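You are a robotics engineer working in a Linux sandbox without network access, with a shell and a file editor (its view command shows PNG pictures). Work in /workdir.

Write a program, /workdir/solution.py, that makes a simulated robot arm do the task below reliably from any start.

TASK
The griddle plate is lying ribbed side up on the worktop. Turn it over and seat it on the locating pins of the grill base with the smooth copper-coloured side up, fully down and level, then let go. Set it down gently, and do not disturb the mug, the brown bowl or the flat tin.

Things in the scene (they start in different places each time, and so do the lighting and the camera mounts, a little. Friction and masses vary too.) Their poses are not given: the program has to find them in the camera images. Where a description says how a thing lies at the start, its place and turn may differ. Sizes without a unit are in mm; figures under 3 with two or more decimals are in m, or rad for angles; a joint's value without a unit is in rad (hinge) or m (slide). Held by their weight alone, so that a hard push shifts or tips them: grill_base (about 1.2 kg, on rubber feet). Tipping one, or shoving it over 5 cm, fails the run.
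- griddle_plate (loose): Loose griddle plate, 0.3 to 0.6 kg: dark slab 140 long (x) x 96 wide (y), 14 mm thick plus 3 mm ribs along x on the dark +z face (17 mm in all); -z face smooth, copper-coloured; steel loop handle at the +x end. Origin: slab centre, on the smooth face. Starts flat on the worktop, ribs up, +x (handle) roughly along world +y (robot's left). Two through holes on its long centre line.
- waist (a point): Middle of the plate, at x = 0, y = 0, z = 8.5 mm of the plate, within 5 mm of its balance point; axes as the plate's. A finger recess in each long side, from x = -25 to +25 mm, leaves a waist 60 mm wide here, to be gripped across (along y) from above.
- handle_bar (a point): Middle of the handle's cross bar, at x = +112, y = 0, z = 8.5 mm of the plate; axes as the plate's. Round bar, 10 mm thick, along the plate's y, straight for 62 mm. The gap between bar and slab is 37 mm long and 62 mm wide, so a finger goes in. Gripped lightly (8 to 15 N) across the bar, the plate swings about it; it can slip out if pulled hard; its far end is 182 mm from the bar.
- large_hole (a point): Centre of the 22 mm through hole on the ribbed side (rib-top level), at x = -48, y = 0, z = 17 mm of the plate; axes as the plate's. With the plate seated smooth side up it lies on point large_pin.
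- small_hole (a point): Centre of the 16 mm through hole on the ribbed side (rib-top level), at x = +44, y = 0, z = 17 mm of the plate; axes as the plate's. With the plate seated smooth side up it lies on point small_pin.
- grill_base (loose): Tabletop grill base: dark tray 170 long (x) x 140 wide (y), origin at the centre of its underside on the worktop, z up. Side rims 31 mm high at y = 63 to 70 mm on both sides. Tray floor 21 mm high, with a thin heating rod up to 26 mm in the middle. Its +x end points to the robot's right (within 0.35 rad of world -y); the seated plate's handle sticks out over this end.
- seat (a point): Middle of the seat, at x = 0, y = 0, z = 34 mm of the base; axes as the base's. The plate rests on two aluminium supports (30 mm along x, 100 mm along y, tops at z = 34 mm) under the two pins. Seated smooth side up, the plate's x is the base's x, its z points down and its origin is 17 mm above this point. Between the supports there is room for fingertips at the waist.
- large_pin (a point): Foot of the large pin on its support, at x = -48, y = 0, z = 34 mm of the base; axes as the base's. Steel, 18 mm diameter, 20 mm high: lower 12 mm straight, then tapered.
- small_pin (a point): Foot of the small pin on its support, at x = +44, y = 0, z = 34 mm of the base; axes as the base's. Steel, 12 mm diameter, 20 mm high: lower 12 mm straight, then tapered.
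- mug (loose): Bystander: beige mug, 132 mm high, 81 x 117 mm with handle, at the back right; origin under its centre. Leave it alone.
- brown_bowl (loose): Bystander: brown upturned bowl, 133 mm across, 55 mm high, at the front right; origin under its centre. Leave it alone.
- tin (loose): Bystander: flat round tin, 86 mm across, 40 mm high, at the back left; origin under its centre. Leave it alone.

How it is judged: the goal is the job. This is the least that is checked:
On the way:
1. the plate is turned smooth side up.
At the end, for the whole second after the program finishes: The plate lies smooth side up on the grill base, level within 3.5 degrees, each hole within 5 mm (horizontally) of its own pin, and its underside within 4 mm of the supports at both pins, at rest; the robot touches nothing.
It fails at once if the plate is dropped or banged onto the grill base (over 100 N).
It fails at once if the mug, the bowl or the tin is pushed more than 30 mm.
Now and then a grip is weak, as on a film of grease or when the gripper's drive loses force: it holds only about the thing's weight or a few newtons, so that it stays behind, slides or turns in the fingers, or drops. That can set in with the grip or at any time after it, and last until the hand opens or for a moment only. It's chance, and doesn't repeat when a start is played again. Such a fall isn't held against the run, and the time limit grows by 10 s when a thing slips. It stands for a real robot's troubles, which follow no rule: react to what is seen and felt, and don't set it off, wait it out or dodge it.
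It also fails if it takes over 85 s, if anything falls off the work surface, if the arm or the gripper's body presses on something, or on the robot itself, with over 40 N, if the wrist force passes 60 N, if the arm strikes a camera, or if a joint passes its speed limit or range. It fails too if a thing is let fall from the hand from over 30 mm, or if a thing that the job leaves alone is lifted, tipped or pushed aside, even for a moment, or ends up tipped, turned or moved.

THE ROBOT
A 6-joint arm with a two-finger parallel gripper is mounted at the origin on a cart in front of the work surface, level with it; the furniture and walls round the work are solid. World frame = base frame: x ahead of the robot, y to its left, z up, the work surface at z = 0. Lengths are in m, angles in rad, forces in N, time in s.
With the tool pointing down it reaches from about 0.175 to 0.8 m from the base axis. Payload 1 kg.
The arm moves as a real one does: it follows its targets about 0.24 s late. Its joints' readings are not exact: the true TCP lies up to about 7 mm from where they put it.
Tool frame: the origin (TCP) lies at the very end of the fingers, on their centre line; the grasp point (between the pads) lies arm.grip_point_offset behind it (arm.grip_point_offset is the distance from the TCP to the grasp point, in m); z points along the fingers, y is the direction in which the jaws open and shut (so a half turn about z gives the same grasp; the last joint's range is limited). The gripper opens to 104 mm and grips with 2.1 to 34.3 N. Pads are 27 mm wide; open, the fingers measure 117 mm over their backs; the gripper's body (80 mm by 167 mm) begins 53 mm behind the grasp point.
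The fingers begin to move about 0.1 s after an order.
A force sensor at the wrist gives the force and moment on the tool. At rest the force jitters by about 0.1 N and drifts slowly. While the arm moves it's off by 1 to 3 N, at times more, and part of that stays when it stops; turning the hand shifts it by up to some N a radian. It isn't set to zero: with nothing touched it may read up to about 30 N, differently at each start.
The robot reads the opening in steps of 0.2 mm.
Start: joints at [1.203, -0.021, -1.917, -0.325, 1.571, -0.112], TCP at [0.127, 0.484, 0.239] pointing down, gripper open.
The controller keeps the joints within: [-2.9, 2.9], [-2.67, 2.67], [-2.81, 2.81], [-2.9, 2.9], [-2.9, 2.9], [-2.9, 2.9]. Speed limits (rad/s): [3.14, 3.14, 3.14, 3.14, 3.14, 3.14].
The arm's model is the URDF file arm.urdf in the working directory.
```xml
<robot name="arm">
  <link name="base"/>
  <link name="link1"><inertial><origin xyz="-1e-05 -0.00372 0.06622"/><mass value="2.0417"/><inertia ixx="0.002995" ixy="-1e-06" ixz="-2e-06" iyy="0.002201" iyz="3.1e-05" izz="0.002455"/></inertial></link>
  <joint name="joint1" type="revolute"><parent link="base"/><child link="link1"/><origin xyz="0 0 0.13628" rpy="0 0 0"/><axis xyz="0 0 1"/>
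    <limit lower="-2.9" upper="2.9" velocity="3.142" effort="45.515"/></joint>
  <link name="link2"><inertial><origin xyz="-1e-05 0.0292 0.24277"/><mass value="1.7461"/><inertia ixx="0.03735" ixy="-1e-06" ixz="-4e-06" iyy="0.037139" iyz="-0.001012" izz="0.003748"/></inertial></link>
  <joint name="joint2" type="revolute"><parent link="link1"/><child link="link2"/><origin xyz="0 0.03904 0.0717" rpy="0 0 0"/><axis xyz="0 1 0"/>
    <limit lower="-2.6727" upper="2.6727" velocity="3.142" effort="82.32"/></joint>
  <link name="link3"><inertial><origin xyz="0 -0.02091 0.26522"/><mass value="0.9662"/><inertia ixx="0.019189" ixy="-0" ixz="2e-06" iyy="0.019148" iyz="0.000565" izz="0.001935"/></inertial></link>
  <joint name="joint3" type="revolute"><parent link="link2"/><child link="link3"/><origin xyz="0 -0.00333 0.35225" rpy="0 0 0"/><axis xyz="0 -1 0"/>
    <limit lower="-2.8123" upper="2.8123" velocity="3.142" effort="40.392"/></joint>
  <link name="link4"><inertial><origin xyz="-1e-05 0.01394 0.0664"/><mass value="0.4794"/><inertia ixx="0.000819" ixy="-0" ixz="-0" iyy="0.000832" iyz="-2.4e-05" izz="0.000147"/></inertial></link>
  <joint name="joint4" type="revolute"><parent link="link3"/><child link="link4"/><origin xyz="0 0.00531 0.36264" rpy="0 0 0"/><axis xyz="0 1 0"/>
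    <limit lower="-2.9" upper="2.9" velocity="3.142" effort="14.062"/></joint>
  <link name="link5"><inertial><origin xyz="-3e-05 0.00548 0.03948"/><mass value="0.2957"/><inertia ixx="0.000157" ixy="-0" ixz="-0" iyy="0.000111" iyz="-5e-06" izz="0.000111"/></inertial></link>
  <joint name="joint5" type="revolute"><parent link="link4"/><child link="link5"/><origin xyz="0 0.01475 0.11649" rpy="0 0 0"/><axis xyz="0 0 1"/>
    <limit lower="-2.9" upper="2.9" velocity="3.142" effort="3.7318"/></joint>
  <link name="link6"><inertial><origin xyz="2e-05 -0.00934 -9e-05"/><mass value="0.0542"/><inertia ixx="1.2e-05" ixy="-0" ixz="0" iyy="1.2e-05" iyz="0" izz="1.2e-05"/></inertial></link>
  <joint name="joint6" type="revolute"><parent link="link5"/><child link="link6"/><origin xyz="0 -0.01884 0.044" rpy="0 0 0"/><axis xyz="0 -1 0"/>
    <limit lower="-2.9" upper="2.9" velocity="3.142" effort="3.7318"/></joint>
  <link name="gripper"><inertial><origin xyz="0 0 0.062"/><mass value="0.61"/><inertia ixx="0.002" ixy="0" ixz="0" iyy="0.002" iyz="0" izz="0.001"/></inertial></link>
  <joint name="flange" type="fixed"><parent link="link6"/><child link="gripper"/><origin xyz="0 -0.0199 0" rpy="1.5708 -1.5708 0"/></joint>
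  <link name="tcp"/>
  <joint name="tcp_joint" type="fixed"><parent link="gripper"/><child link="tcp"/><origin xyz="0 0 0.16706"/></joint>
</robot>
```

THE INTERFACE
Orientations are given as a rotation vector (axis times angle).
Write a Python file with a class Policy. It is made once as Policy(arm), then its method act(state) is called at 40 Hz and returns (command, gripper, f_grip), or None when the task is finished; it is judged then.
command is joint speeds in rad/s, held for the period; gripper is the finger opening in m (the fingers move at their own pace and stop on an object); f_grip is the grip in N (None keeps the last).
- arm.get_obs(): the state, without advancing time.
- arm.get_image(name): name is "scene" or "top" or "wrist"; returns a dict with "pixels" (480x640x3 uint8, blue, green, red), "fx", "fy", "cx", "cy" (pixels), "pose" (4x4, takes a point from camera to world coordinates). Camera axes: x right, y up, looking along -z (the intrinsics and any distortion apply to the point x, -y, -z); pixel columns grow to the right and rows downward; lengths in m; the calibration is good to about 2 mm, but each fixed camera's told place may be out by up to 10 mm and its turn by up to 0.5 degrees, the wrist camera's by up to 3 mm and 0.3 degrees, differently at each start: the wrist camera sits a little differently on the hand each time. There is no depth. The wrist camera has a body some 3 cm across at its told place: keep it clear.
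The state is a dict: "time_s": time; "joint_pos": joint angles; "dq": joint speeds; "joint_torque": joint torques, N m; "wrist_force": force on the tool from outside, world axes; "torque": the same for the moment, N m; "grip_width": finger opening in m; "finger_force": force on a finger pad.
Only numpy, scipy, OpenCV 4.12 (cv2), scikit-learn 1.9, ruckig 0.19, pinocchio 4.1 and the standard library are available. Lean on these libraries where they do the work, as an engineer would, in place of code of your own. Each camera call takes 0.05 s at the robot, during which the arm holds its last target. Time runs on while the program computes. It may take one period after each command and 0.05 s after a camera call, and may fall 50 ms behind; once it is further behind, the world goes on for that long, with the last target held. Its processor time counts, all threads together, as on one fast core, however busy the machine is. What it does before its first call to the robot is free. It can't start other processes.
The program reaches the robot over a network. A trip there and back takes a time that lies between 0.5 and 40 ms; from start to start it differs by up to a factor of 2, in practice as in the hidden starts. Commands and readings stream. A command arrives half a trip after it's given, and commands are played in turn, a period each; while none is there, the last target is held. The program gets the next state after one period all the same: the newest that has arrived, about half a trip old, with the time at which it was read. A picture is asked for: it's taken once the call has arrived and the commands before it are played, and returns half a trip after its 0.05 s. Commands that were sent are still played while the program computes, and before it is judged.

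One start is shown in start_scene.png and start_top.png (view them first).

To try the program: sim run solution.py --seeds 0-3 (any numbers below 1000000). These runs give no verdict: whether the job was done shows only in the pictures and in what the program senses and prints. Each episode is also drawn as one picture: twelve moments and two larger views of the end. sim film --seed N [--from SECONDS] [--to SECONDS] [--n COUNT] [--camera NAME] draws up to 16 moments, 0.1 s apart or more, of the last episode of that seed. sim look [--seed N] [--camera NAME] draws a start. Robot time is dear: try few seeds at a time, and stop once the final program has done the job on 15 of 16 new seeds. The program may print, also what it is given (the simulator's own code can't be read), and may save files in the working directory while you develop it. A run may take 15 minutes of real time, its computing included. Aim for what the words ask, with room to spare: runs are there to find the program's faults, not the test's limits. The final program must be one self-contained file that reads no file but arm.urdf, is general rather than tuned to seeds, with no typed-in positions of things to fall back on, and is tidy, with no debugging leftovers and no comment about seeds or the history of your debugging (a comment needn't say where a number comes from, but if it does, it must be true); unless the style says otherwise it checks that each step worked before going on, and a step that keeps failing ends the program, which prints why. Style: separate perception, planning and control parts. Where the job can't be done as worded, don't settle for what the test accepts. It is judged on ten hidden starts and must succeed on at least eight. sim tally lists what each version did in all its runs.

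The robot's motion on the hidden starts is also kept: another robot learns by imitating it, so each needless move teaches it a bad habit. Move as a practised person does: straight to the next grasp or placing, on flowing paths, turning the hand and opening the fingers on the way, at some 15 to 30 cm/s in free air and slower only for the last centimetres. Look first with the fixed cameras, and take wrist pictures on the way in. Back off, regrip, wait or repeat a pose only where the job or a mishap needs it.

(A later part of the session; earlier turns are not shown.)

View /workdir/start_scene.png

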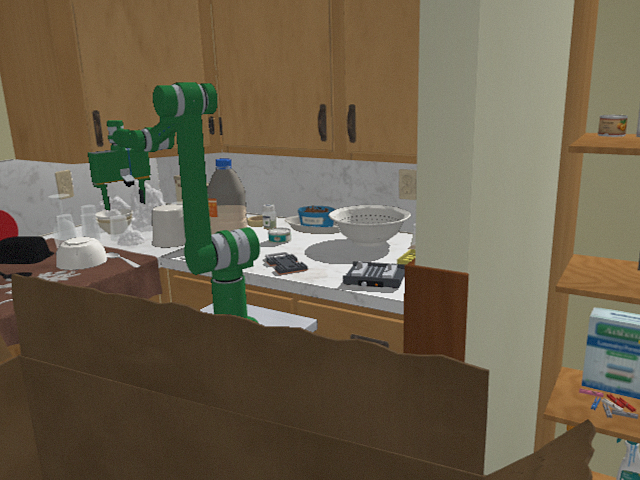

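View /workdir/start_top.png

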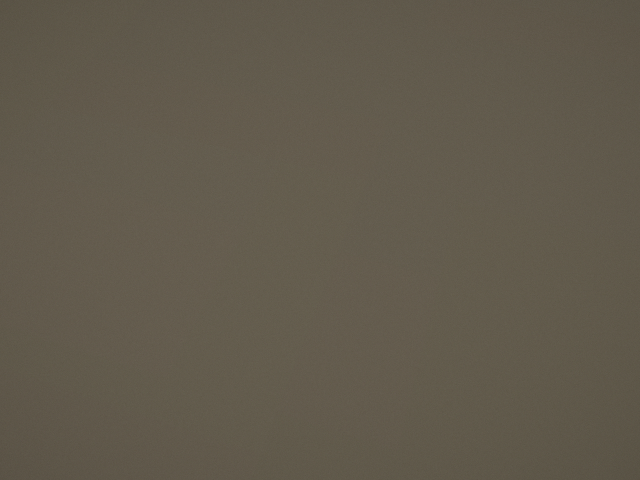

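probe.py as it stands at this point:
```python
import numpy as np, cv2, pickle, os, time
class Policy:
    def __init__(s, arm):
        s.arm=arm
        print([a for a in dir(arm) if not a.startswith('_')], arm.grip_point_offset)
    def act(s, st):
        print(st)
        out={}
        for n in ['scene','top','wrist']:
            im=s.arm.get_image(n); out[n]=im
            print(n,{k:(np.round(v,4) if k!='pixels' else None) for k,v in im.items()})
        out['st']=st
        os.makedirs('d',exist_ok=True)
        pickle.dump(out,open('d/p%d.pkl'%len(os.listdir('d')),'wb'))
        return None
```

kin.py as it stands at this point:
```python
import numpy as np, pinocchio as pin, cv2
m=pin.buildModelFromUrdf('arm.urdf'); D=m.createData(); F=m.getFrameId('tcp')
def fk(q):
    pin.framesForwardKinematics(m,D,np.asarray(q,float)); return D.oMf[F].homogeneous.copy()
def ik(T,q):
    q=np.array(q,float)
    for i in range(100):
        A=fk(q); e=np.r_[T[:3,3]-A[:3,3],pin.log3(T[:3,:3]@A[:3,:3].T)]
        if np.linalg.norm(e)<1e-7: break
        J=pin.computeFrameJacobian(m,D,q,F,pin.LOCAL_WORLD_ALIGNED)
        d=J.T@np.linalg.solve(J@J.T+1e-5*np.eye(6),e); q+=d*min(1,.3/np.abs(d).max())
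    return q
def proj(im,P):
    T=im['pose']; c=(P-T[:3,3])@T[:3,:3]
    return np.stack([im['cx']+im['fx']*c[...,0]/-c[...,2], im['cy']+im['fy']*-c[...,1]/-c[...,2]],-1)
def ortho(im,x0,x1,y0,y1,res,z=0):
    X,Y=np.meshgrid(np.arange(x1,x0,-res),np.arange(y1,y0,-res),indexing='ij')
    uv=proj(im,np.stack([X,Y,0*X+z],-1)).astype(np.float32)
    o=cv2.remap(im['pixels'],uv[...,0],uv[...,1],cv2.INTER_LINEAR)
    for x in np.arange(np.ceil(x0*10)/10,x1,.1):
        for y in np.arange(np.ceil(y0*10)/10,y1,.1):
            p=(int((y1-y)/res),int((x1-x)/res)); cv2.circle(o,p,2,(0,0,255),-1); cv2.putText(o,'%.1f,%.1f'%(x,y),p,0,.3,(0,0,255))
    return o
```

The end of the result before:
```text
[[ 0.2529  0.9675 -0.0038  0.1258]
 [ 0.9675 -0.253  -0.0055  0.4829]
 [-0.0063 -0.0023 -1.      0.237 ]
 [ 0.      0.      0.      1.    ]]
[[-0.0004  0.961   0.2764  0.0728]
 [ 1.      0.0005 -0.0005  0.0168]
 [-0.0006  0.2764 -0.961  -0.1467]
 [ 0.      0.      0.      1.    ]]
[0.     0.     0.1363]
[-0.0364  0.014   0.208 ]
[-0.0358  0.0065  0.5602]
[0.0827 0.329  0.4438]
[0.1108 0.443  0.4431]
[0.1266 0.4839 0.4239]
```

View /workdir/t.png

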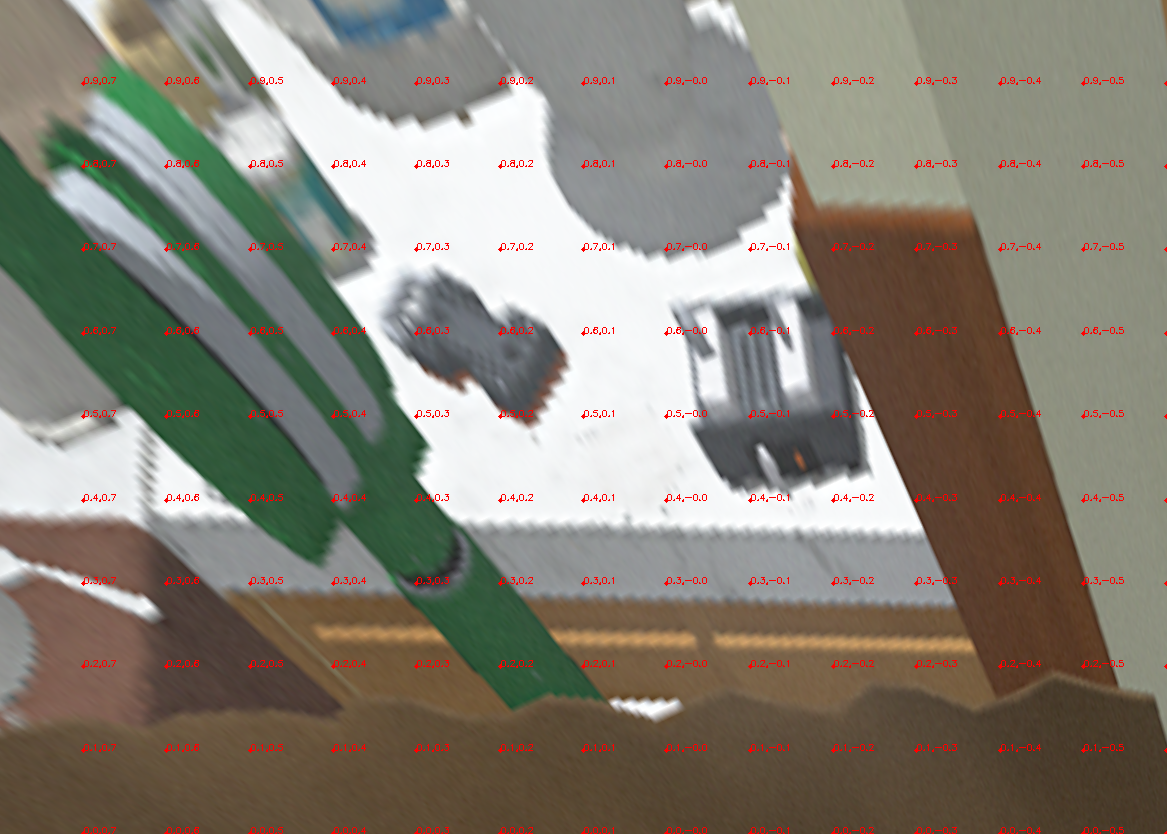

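```bash
cd /workdir; cat kin.py > probe.py; cat >> probe.py <<'E'
import pickle, os
from scipy.spatial.transform import Rotation as Rot
def pose(p,yaw,tilt):
    T=np.eye(4); T[:3,:3]=Rot.from_euler('ZY',[yaw,-tilt]).as_matrix()@np.diag([1,-1,-1.]); T[:3,3]=p; return T
class Policy:
    def __init__(s, arm):
        s.arm=arm; s.g=s.run(); s.log=[]; s.ims=[]
    def act(s, st):
        s.st=st
        return next(s.g,None)
    def go(s,T,dur):
        q1=ik(T,s.q); q0=s.q.copy(); n=int(dur*40)
        for i in range(1,n+21):
            u=min(i/n,1); q=q0+(q1-q0)*(10*u**3-15*u**4+6*u**5)
            v=(q-s.q)*40; s.q=q; s.log.append((s.st,q)); yield v,.104,None
    def snap(s,n):
        im=s.arm.get_image(n); im['st']=s.arm.get_obs(); im['name']=n; s.ims.append(im)
    def run(s):
        s.q=s.st['joint_pos'].copy(); s.snap('scene')
        for p,yaw,t,d in [((.45,.25,.3),.5,.3,1.5),((.48,.03,.33),0,.3,1.),((.48,-.2,.3),-.3,.3,1),((.55,-.1,.15),0,0,1.),((.55,.2,.15),0,0,1.5)]:
            yield from s.go(pose(p,yaw,t),d); s.snap('wrist'); s.snap('scene')
        pickle.dump((s.ims,s.log),open('d/s%d.pkl'%len(os.listdir('d')),'wb'))
E
sim run probe.py --seeds 0-1; ls d; python3 -c "
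from kin import *
import pickle
R=[]
for f in ['s1','s2']:
  I,L=pickle.load(open('d/%s.pkl'%f,'rb'))
  W=[i['pixels'] for i in I if i['name']=='wrist']+[I[-1]['pixels']]
  cv2.imwrite(f+'.png',np.vstack([np.hstack(W[:3]),np.hstack(W[3:])]))
"
```

View /workdir/s1.png

View /workdir/s2.png

```text
seed 0: ran (10.36 s)
  peaks (forces smoothed over 0.04 s; joint_speed as a share of its limit): {'wrist_N': 1.14, 'joint_speed': 0.31}
seed 1: ran (10.36 s)
  peaks (forces smoothed over 0.04 s; joint_speed as a share of its limit): {'wrist_N': 1.14, 'joint_speed': 0.31}
seed 0 drawn, picture: /workdir/pics/film_3_0.png
seed 1 drawn, picture: /workdir/pics/film_3_1.png
2 run
p0.pkl
s1.pkl
s2.pkl
```

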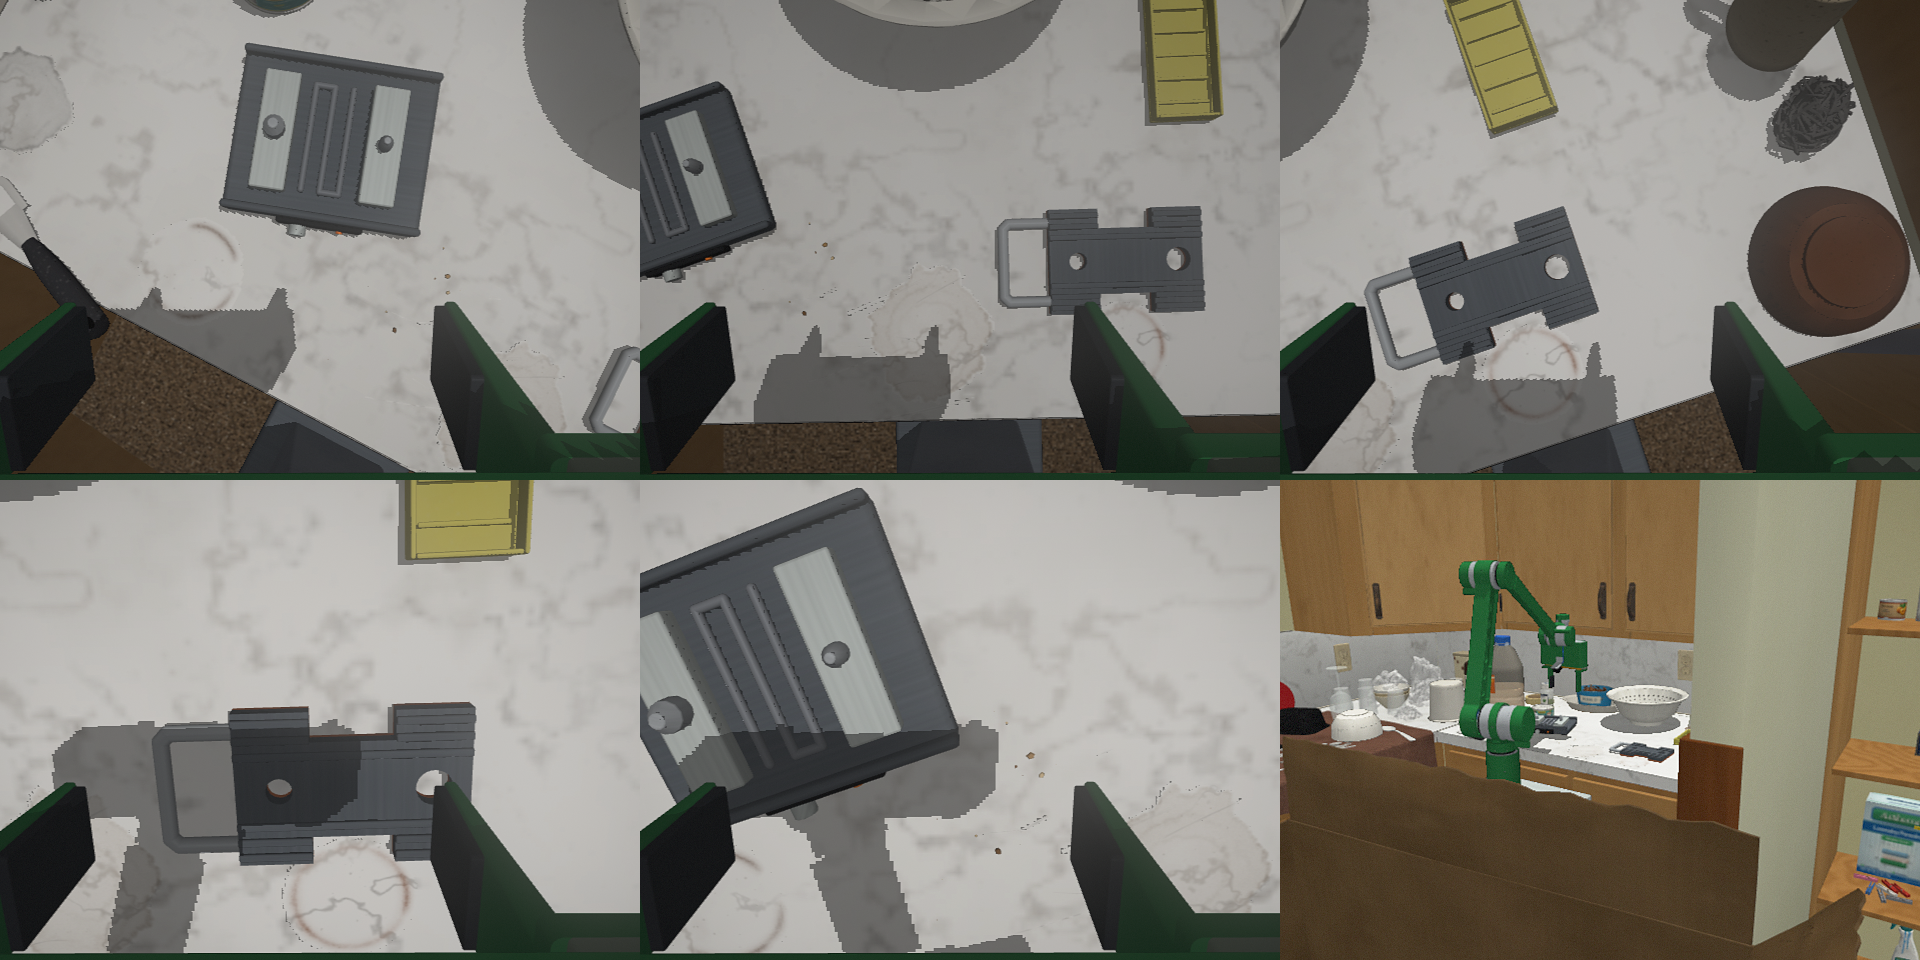

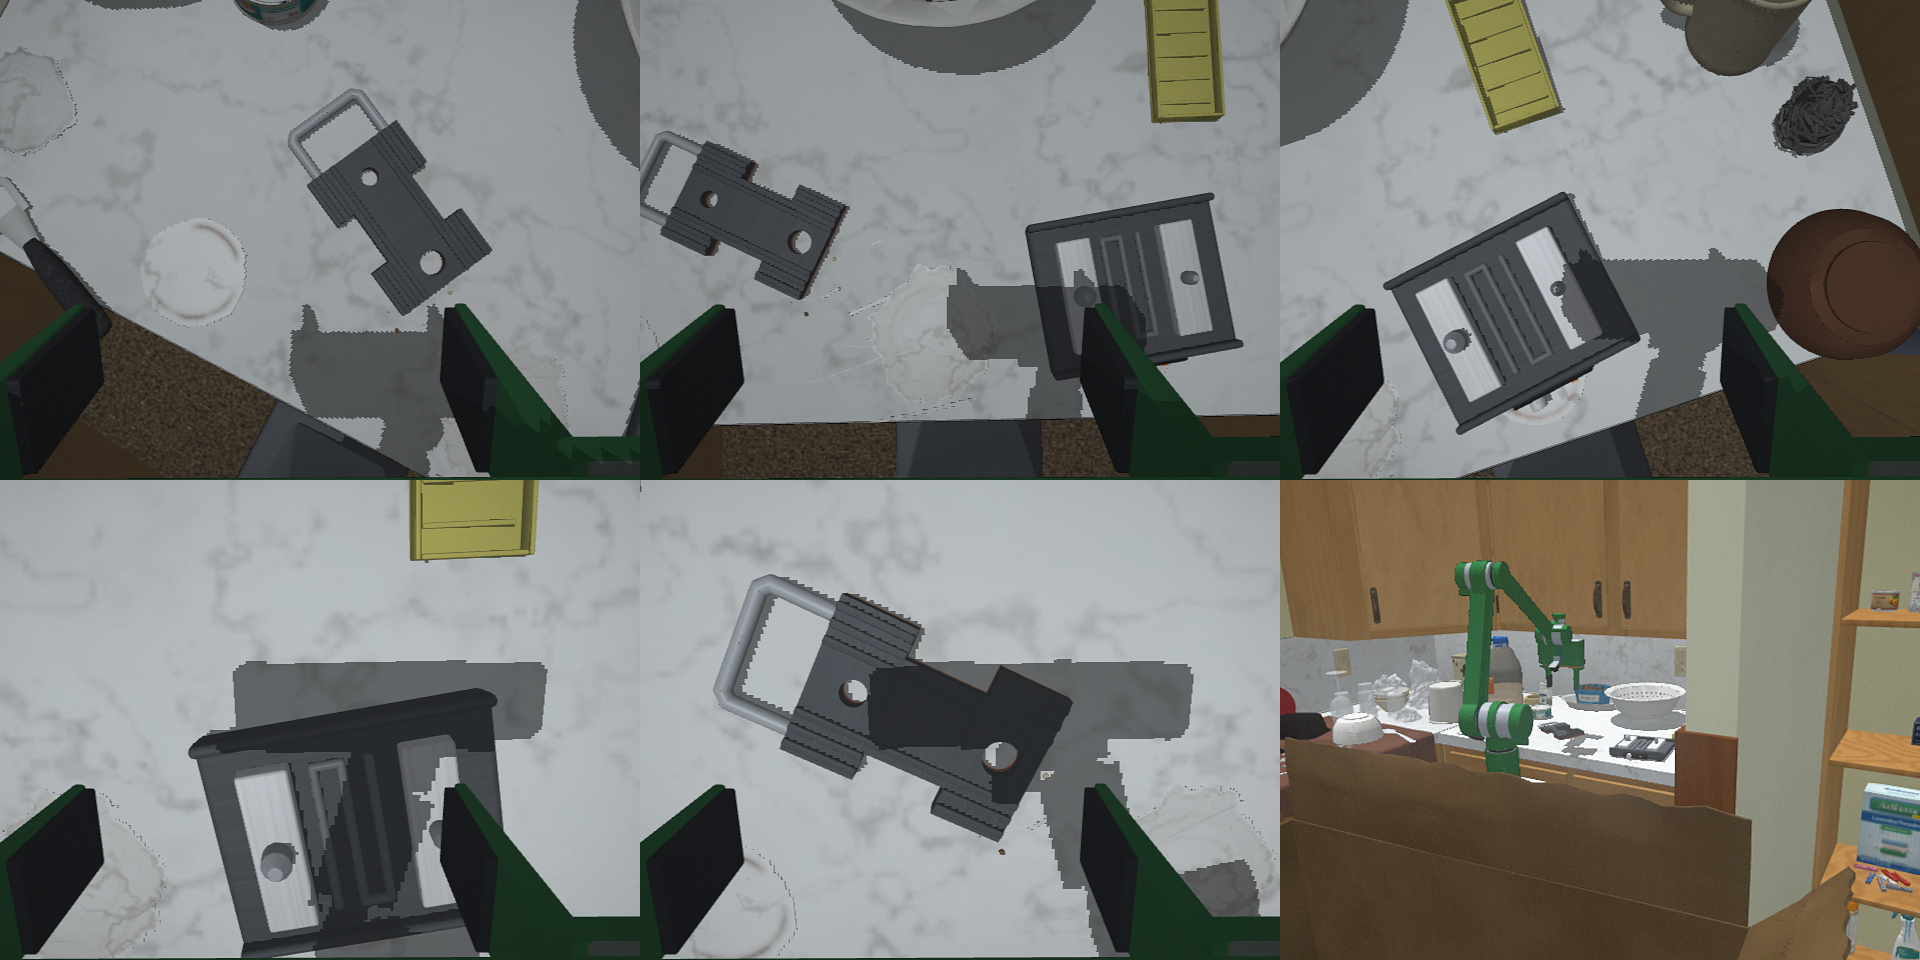

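```bash
cd /workdir; for s in 4 5 6 7 8 9 10 11 12 13 14 15; do sim look --seed $s >/dev/null; done; ls pics; python3 -c "
from kin import *
import pickle,glob,re
np.set_printoptions(precision=4,suppress=True,linewidth=200)
fs=sorted(glob.glob('pics/look_*'),key=lambda f:int(re.findall(r'\d+',f)[0]))[-12:]
I=[cv2.resize(cv2.imread(f)[190:310,210:450],None,fx=2.5,fy=2.5,interpolation=cv2.INTER_CUBIC) for f in fs]
cv2.imwrite('t.png',np.vstack([np.hstack(I[i:i+3]) for i in range(0,12,3)]))
O=[]
for f in ['s1','s2']:
  I,L=pickle.load(open('d/%s.pkl'%f,'rb'))
  W=[i for i in I if i['name']=='wrist']
  O.append(np.hstack([ortho(w,.3,.85,y-.35,y+.35,.001) for w,y in zip(W,(.25,0,-.25))]))
  for w in W: print((np.linalg.inv(fk(w['st']['joint_pos']))@w['pose'])[:3,3])
  for st,q in L[:140:4]: print(round(st['time_s'],3),q,st['joint_pos']-q,st['wrist_force'])
cv2.imwrite('t2.png',np.vstack(O))
"
```

View /workdir/t.png

View /workdir/t2.png

View /workdir/pics/film_3_0.png

```text
film_3_0.png
film_3_1.png
look_1.png
look_10.png
look_11.png
look_12.png
look_13.png
look_14.png
look_15.png
look_16.png
look_17.png
look_18.png
look_2.png
look_3.png
look_4.png
look_5.png
look_6.png
look_7.png
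look_8.png
look_9.png
[ 0.0728  0.0167 -0.1467]
[ 0.0728  0.0167 -0.1467]
[ 0.0728  0.0167 -0.1467]
[ 0.0727  0.0169 -0.1469]
[ 0.0728  0.0169 -0.1467]
0.0 [ 1.2032 -0.0192 -1.9166 -0.3201  1.5724 -0.1118] [ 0.  0.  0.  0. -0. -0.] [  1.8652 -11.7122  -5.3359]
0.15 [ 1.1991 -0.0198 -1.917  -0.3215  1.5725 -0.1118] [ 0.0042  0.0006  0.0005  0.0014 -0.0002 -0.    ] [  1.9172 -11.6999  -5.3144]
0.25 [ 1.1815 -0.0224 -1.9191 -0.3275  1.5732 -0.1118] [ 0.0217  0.0032  0.0025  0.0072 -0.0009 -0.    ] [  1.996  -11.6905  -5.8512]
0.35 [ 1.1447 -0.0278 -1.9233 -0.34    1.5747 -0.1117] [ 0.0558  0.0085  0.0068  0.0163 -0.0028 -0.0004] [  1.4123 -11.6126  -4.98  ]
0.45 [ 1.0872 -0.0363 -1.93   -0.3596  1.577  -0.1116] [ 0.098   0.0146  0.0134  0.0295 -0.0045 -0.0005] [  0.6174 -11.3525  -5.2215]
0.55 [ 1.0108 -0.0477 -1.9389 -0.3856  1.58   -0.1114] [ 0.1443  0.0209  0.0193  0.0448 -0.0069 -0.0007] [ 1.919  -9.4381 -4.2635]
0.65 [ 0.9196 -0.0612 -1.9495 -0.4166  1.5836 -0.1112] [ 0.1884  0.0274  0.0243  0.06   -0.0086 -0.0009] [  1.2796 -11.3     -7.4156]
0.75 [ 0.8196 -0.076  -1.9611 -0.4506  1.5876 -0.111 ] [ 0.2238  0.0326  0.0285  0.0721 -0.0101 -0.0009] [  1.972  -10.5061  -8.8776]
0.85 [ 0.7179 -0.0911 -1.9729 -0.4852  1.5916 -0.1108] [ 0.2459  0.0359  0.0311  0.0797 -0.0111 -0.001 ] [ -0.1824 -12.4168  -6.737 ]
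0.95 [ 0.6214 -0.1053 -1.9841 -0.518   1.5954 -0.1105] [ 0.2517  0.0368  0.0319  0.0818 -0.0116 -0.001 ] [  1.7084 -11.6623  -5.6397]
1.05 [ 0.537  -0.1179 -1.9939 -0.5468  1.5987 -0.1104] [ 0.2405  0.0352  0.0308  0.0782 -0.0113 -0.001 ] [ -1.2246 -12.2026  -3.0972]
1.15 [ 0.4696 -0.1278 -2.0017 -0.5697  1.6014 -0.1102] [ 0.2105  0.0312  0.0277  0.0692 -0.0108 -0.0009] [ -1.8032 -13.4781  -8.4606]
1.25 [ 0.4225 -0.1348 -2.0072 -0.5857  1.6033 -0.1101] [ 0.1701  0.0254  0.0232  0.0559 -0.012   0.0003] [  0.7633 -11.7536  -5.403 ]
1.35 [ 0.3957 -0.1388 -2.0103 -0.5948  1.6043 -0.11  ] [ 0.1234  0.0184  0.0178  0.0401 -0.0108  0.0004] [  0.5396 -12.5125  -4.6331]
1.45 [ 0.3858 -0.1402 -2.0114 -0.5982  1.6047 -0.11  ] [ 0.0765  0.0115  0.0124  0.0243 -0.009   0.0005] [  2.6351 -11.2562  -6.4725]
1.55 [ 0.3849 -0.1404 -2.0116 -0.5985  1.6047 -0.11  ] [ 0.0389  0.0058  0.008   0.0115 -0.0074  0.0006] [  0.2621 -11.7881  -5.4383]
1.65 [ 0.3849 -0.1404 -2.0116 -0.5985  1.6047 -0.11  ] [ 0.0172  0.0023  0.0048  0.0033 -0.0051  0.0006] [ -0.4664 -11.0937  -5.9463]
1.75 [ 0.3849 -0.1404 -2.0116 -0.5985  1.6047 -0.11  ] [ 0.0072  0.0004  0.0025 -0.0009 -0.0035  0.0006] [ -0.1927 -12.0697  -5.981 ]
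1.85 [ 0.3849 -0.1404 -2.0116 -0.5985  1.6047 -0.11  ] [ 0.0032 -0.0005  0.0013 -0.0031 -0.0027  0.0006] [  0.055  -11.9586  -4.9923]
1.95 [ 0.3849 -0.1404 -2.0116 -0.5985  1.6047 -0.11  ] [ 0.0016 -0.001   0.0007 -0.0041 -0.0022  0.0006] [  0.2621 -11.9784  -5.8781]
2.05 [ 0.3848 -0.1404 -2.0116 -0.5985  1.6047 -0.11  ] [ 0.001  -0.0012  0.0004 -0.0046 -0.002   0.0004] [  0.0048 -11.9106  -5.5154]
2.25 [ 0.3777 -0.1424 -2.0118 -0.5968  1.6045 -0.1092] [ 0.0075  0.0006  0.0004 -0.0067 -0.0015 -0.0006] [  0.0557 -12.1549  -5.8329]
2.35 [ 0.3496 -0.1504 -2.0128 -0.5899  1.6035 -0.106 ] [ 0.0351  0.0083  0.0013 -0.0135 -0.0004 -0.0039] [ -0.0187 -11.9938  -5.7522]
2.45 [ 0.2966 -0.1654 -2.0148 -0.577   1.6016 -0.0999] [ 0.0835  0.021   0.0029 -0.0253  0.0054 -0.0108] [ -0.4512 -12.0566  -5.418 ]
2.55 [ 0.2235 -0.1861 -2.0174 -0.5591  1.5991 -0.0915] [ 0.1328  0.0353  0.0046 -0.0372  0.0059 -0.0173] [ -0.303  -10.9646  -6.9184]
2.65 [ 0.1407 -0.2096 -2.0204 -0.5389  1.5961 -0.0821] [ 0.1735  0.047   0.0061 -0.0473  0.0073 -0.0222] [  0.4919 -10.8794  -4.4584]
2.75 [ 0.0612 -0.2321 -2.0233 -0.5195  1.5933 -0.073 ] [ 0.1936  0.0528  0.007  -0.0523  0.0078 -0.0246] [ -0.595  -12.2383  -3.0532]
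2.85 [-0.0029 -0.2503 -2.0256 -0.5038  1.5911 -0.0656] [ 0.1869  0.051   0.0068 -0.0509  0.0071 -0.0239] [  0.6847 -12.0837  -5.7702]
2.95 [-0.0436 -0.2618 -2.0271 -0.4939  1.5896 -0.061 ] [ 0.1533  0.0419  0.0058 -0.0433  0.0035 -0.02  ] [ -3.0559 -12.7197  -5.2843]
3.05 [-0.06   -0.2665 -2.0277 -0.4899  1.5891 -0.0591] [ 0.1022  0.0283  0.0041 -0.0317  0.0018 -0.0124] [ -1.1499 -14.0317  -7.3117]
3.15 [-0.0617 -0.267  -2.0278 -0.4895  1.589  -0.0589] [ 0.0553  0.0149  0.0025 -0.0203 -0.001  -0.0057] [ -0.3597 -12.0778  -4.6997]
3.25 [-0.0617 -0.267  -2.0278 -0.4895  1.589  -0.0589] [ 0.0256  0.0064  0.0014 -0.0129 -0.0017 -0.002 ] [ -0.3072 -10.969   -6.8762]
3.35 [-0.0617 -0.267  -2.0278 -0.4895  1.589  -0.0589] [ 0.011   0.0022  0.0006 -0.0088 -0.0017 -0.0006] [ -1.8481 -12.4937  -6.0899]
3.45 [-0.0617 -0.267  -2.0278 -0.4895  1.589  -0.0589] [ 0.0048  0.0002  0.0003 -0.0068 -0.0016 -0.0001] [ -1.0718 -11.3157  -5.3521]
3.55 [-0.0617 -0.267  -2.0278 -0.4895  1.589  -0.0589] [ 0.0022 -0.0007  0.0001 -0.0059 -0.0016  0.0001] [ -0.7147 -11.1502  -6.0783]
[ 0.0728  0.0167 -0.1467]
[ 0.0728  0.0167 -0.1467]
[ 0.0728  0.0167 -0.1467]
[ 0.0727  0.0169 -0.1469]
[ 0.0728  0.0169 -0.1467]
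0.0 [ 1.2032 -0.0192 -1.9166 -0.3201  1.5724 -0.1118] [ 0.  0.  0.  0. -0. -0.] [  6.38    12.3544 -20.6995]
0.15 [ 1.1991 -0.0198 -1.917  -0.3215  1.5725 -0.1118] [ 0.0042  0.0006  0.0005  0.0014 -0.0002 -0.    ] [  6.3699  12.4394 -20.7526]
0.25 [ 1.1815 -0.0224 -1.9191 -0.3275  1.5732 -0.1118] [ 0.0218  0.0032  0.0025  0.0072 -0.0009 -0.    ] [  6.3818  12.2506 -20.8084]
0.35 [ 1.1447 -0.0278 -1.9233 -0.34    1.5747 -0.1117] [ 0.0558  0.0085  0.0068  0.0163 -0.0028 -0.0004] [  6.2505  13.7618 -20.0894]
0.45 [ 1.0872 -0.0364 -1.93   -0.3596  1.577  -0.1116] [ 0.098   0.0146  0.0134  0.0295 -0.0045 -0.0005] [  6.3623  12.7678 -19.8299]
0.55 [ 1.0108 -0.0477 -1.9389 -0.3856  1.58   -0.1114] [ 0.1443  0.0209  0.0193  0.0448 -0.0069 -0.0007] [  5.6957  13.2558 -22.505 ]
0.65 [ 0.9196 -0.0612 -1.9495 -0.4166  1.5836 -0.1112] [ 0.1884  0.0274  0.0243  0.06   -0.0086 -0.0009] [  5.3943  14.695  -20.5606]
0.75 [ 0.8196 -0.076  -1.9611 -0.4506  1.5876 -0.111 ] [ 0.2238  0.0326  0.0285  0.0721 -0.0101 -0.0009] [  3.1217  10.813  -19.2354]
0.85 [ 0.7179 -0.0911 -1.9729 -0.4852  1.5916 -0.1108] [ 0.2459  0.0359  0.0311  0.0797 -0.0111 -0.001 ] [  7.0946  10.3541 -20.1495]
0.95 [ 0.6214 -0.1053 -1.9841 -0.518   1.5954 -0.1105] [ 0.2517  0.0368  0.0319  0.0818 -0.0116 -0.001 ] [  6.0281  10.676  -22.093 ]
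1.05 [ 0.537  -0.1179 -1.9939 -0.5468  1.5987 -0.1104] [ 0.2405  0.0352  0.0308  0.0782 -0.0113 -0.001 ] [  7.5568  12.7697 -19.3569]
1.15 [ 0.4696 -0.1278 -2.0017 -0.5697  1.6014 -0.1102] [ 0.2105  0.0312  0.0277  0.0692 -0.0108 -0.0009] [  9.111   12.297  -20.0957]
1.25 [ 0.4225 -0.1348 -2.0072 -0.5857  1.6033 -0.1101] [ 0.1702  0.0254  0.0232  0.0559 -0.012   0.0003] [  7.419   12.014  -19.9004]
1.35 [ 0.3957 -0.1388 -2.0103 -0.5948  1.6043 -0.11  ] [ 0.1234  0.0184  0.0178  0.0401 -0.0108  0.0004] [  7.417   12.9142 -22.5854]
1.45 [ 0.3858 -0.1402 -2.0114 -0.5982  1.6047 -0.11  ] [ 0.0765  0.0115  0.0124  0.0243 -0.009   0.0005] [  8.311    9.1102 -19.9283]
1.55 [ 0.3849 -0.1404 -2.0116 -0.5985  1.6047 -0.11  ] [ 0.0389  0.0058  0.0079  0.0115 -0.0074  0.0006] [  8.1242  11.6545 -19.4794]
1.65 [ 0.3849 -0.1404 -2.0116 -0.5985  1.6047 -0.11  ] [ 0.0172  0.0023  0.0047  0.0033 -0.0051  0.0006] [  8.7213  11.5684 -18.9237]
1.75 [ 0.3849 -0.1404 -2.0116 -0.5985  1.6047 -0.11  ] [ 0.0072  0.0004  0.0025 -0.0009 -0.0035  0.0006] [  8.5007  11.5244 -20.2637]
1.85 [ 0.3849 -0.1404 -2.0116 -0.5985  1.6047 -0.11  ] [ 0.0032 -0.0005  0.0013 -0.0031 -0.0027  0.0006] [  8.631   11.2135 -20.1541]
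1.95 [ 0.3849 -0.1404 -2.0116 -0.5985  1.6047 -0.11  ] [ 0.0016 -0.001   0.0007 -0.0041 -0.0022  0.0006] [  8.7465  11.2366 -20.0101]
2.05 [ 0.3848 -0.1404 -2.0116 -0.5985  1.6047 -0.11  ] [ 0.001  -0.0012  0.0004 -0.0046 -0.0019  0.0004] [  8.4812  11.1739 -20.1554]
2.25 [ 0.3777 -0.1424 -2.0118 -0.5968  1.6045 -0.1092] [ 0.0075  0.0006  0.0004 -0.0067 -0.0015 -0.0006] [  8.1964  11.4236 -20.1289]
2.35 [ 0.3496 -0.1504 -2.0128 -0.5899  1.6035 -0.106 ] [ 0.0351  0.0083  0.0013 -0.0135 -0.0004 -0.0039] [  8.3218  11.2535 -20.1226]
2.45 [ 0.2966 -0.1654 -2.0148 -0.577   1.6016 -0.0999] [ 0.0835  0.021   0.0029 -0.0253  0.0054 -0.0108] [  7.7332  13.1078 -20.2989]
2.55 [ 0.2235 -0.1861 -2.0174 -0.5591  1.5991 -0.0915] [ 0.1328  0.0353  0.0046 -0.0372  0.0059 -0.0173] [  7.8281  11.5996 -19.9508]
2.65 [ 0.1407 -0.2096 -2.0204 -0.5389  1.5961 -0.0821] [ 0.1735  0.0471  0.0061 -0.0473  0.0073 -0.0222] [  8.8543  11.3825 -19.5595]
2.75 [ 0.0612 -0.2321 -2.0233 -0.5195  1.5933 -0.073 ] [ 0.1936  0.0528  0.007  -0.0523  0.0078 -0.0246] [  9.8051  13.1225 -22.0837]
2.85 [-0.0029 -0.2503 -2.0256 -0.5038  1.5911 -0.0656] [ 0.1869  0.051   0.0068 -0.0509  0.0071 -0.0239] [  9.5092   8.9882 -18.4147]
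2.95 [-0.0436 -0.2618 -2.0271 -0.4939  1.5896 -0.061 ] [ 0.1533  0.0419  0.0058 -0.0433  0.0035 -0.02  ] [  9.941   10.6356 -18.6934]
3.05 [-0.06   -0.2665 -2.0277 -0.4899  1.5891 -0.0591] [ 0.1022  0.0283  0.0041 -0.0317  0.0018 -0.0124] [  8.1653   8.3881 -17.8194]
3.15 [-0.0617 -0.267  -2.0278 -0.4895  1.589  -0.0589] [ 0.0553  0.0149  0.0025 -0.0204 -0.001  -0.0057] [  9.1366   9.5477 -20.2   ]
3.25 [-0.0617 -0.267  -2.0278 -0.4895  1.589  -0.0589] [ 0.0256  0.0064  0.0014 -0.013  -0.0017 -0.002 ] [  8.8129   9.0073 -19.2454]
3.35 [-0.0617 -0.267  -2.0278 -0.4895  1.589  -0.0589] [ 0.011   0.0022  0.0006 -0.0088 -0.0017 -0.0006] [  8.2995   8.6744 -19.5905]
3.45 [-0.0617 -0.267  -2.0278 -0.4895  1.589  -0.0589] [ 0.0048  0.0002  0.0003 -0.0068 -0.0016 -0.0001] [  8.2988   9.6775 -19.5088]
3.55 [-0.0617 -0.267  -2.0278 -0.4895  1.589  -0.0589] [ 0.0022 -0.0007  0.0001 -0.0059 -0.0016  0.0001] [  8.65     9.6186 -20.038 ]
```

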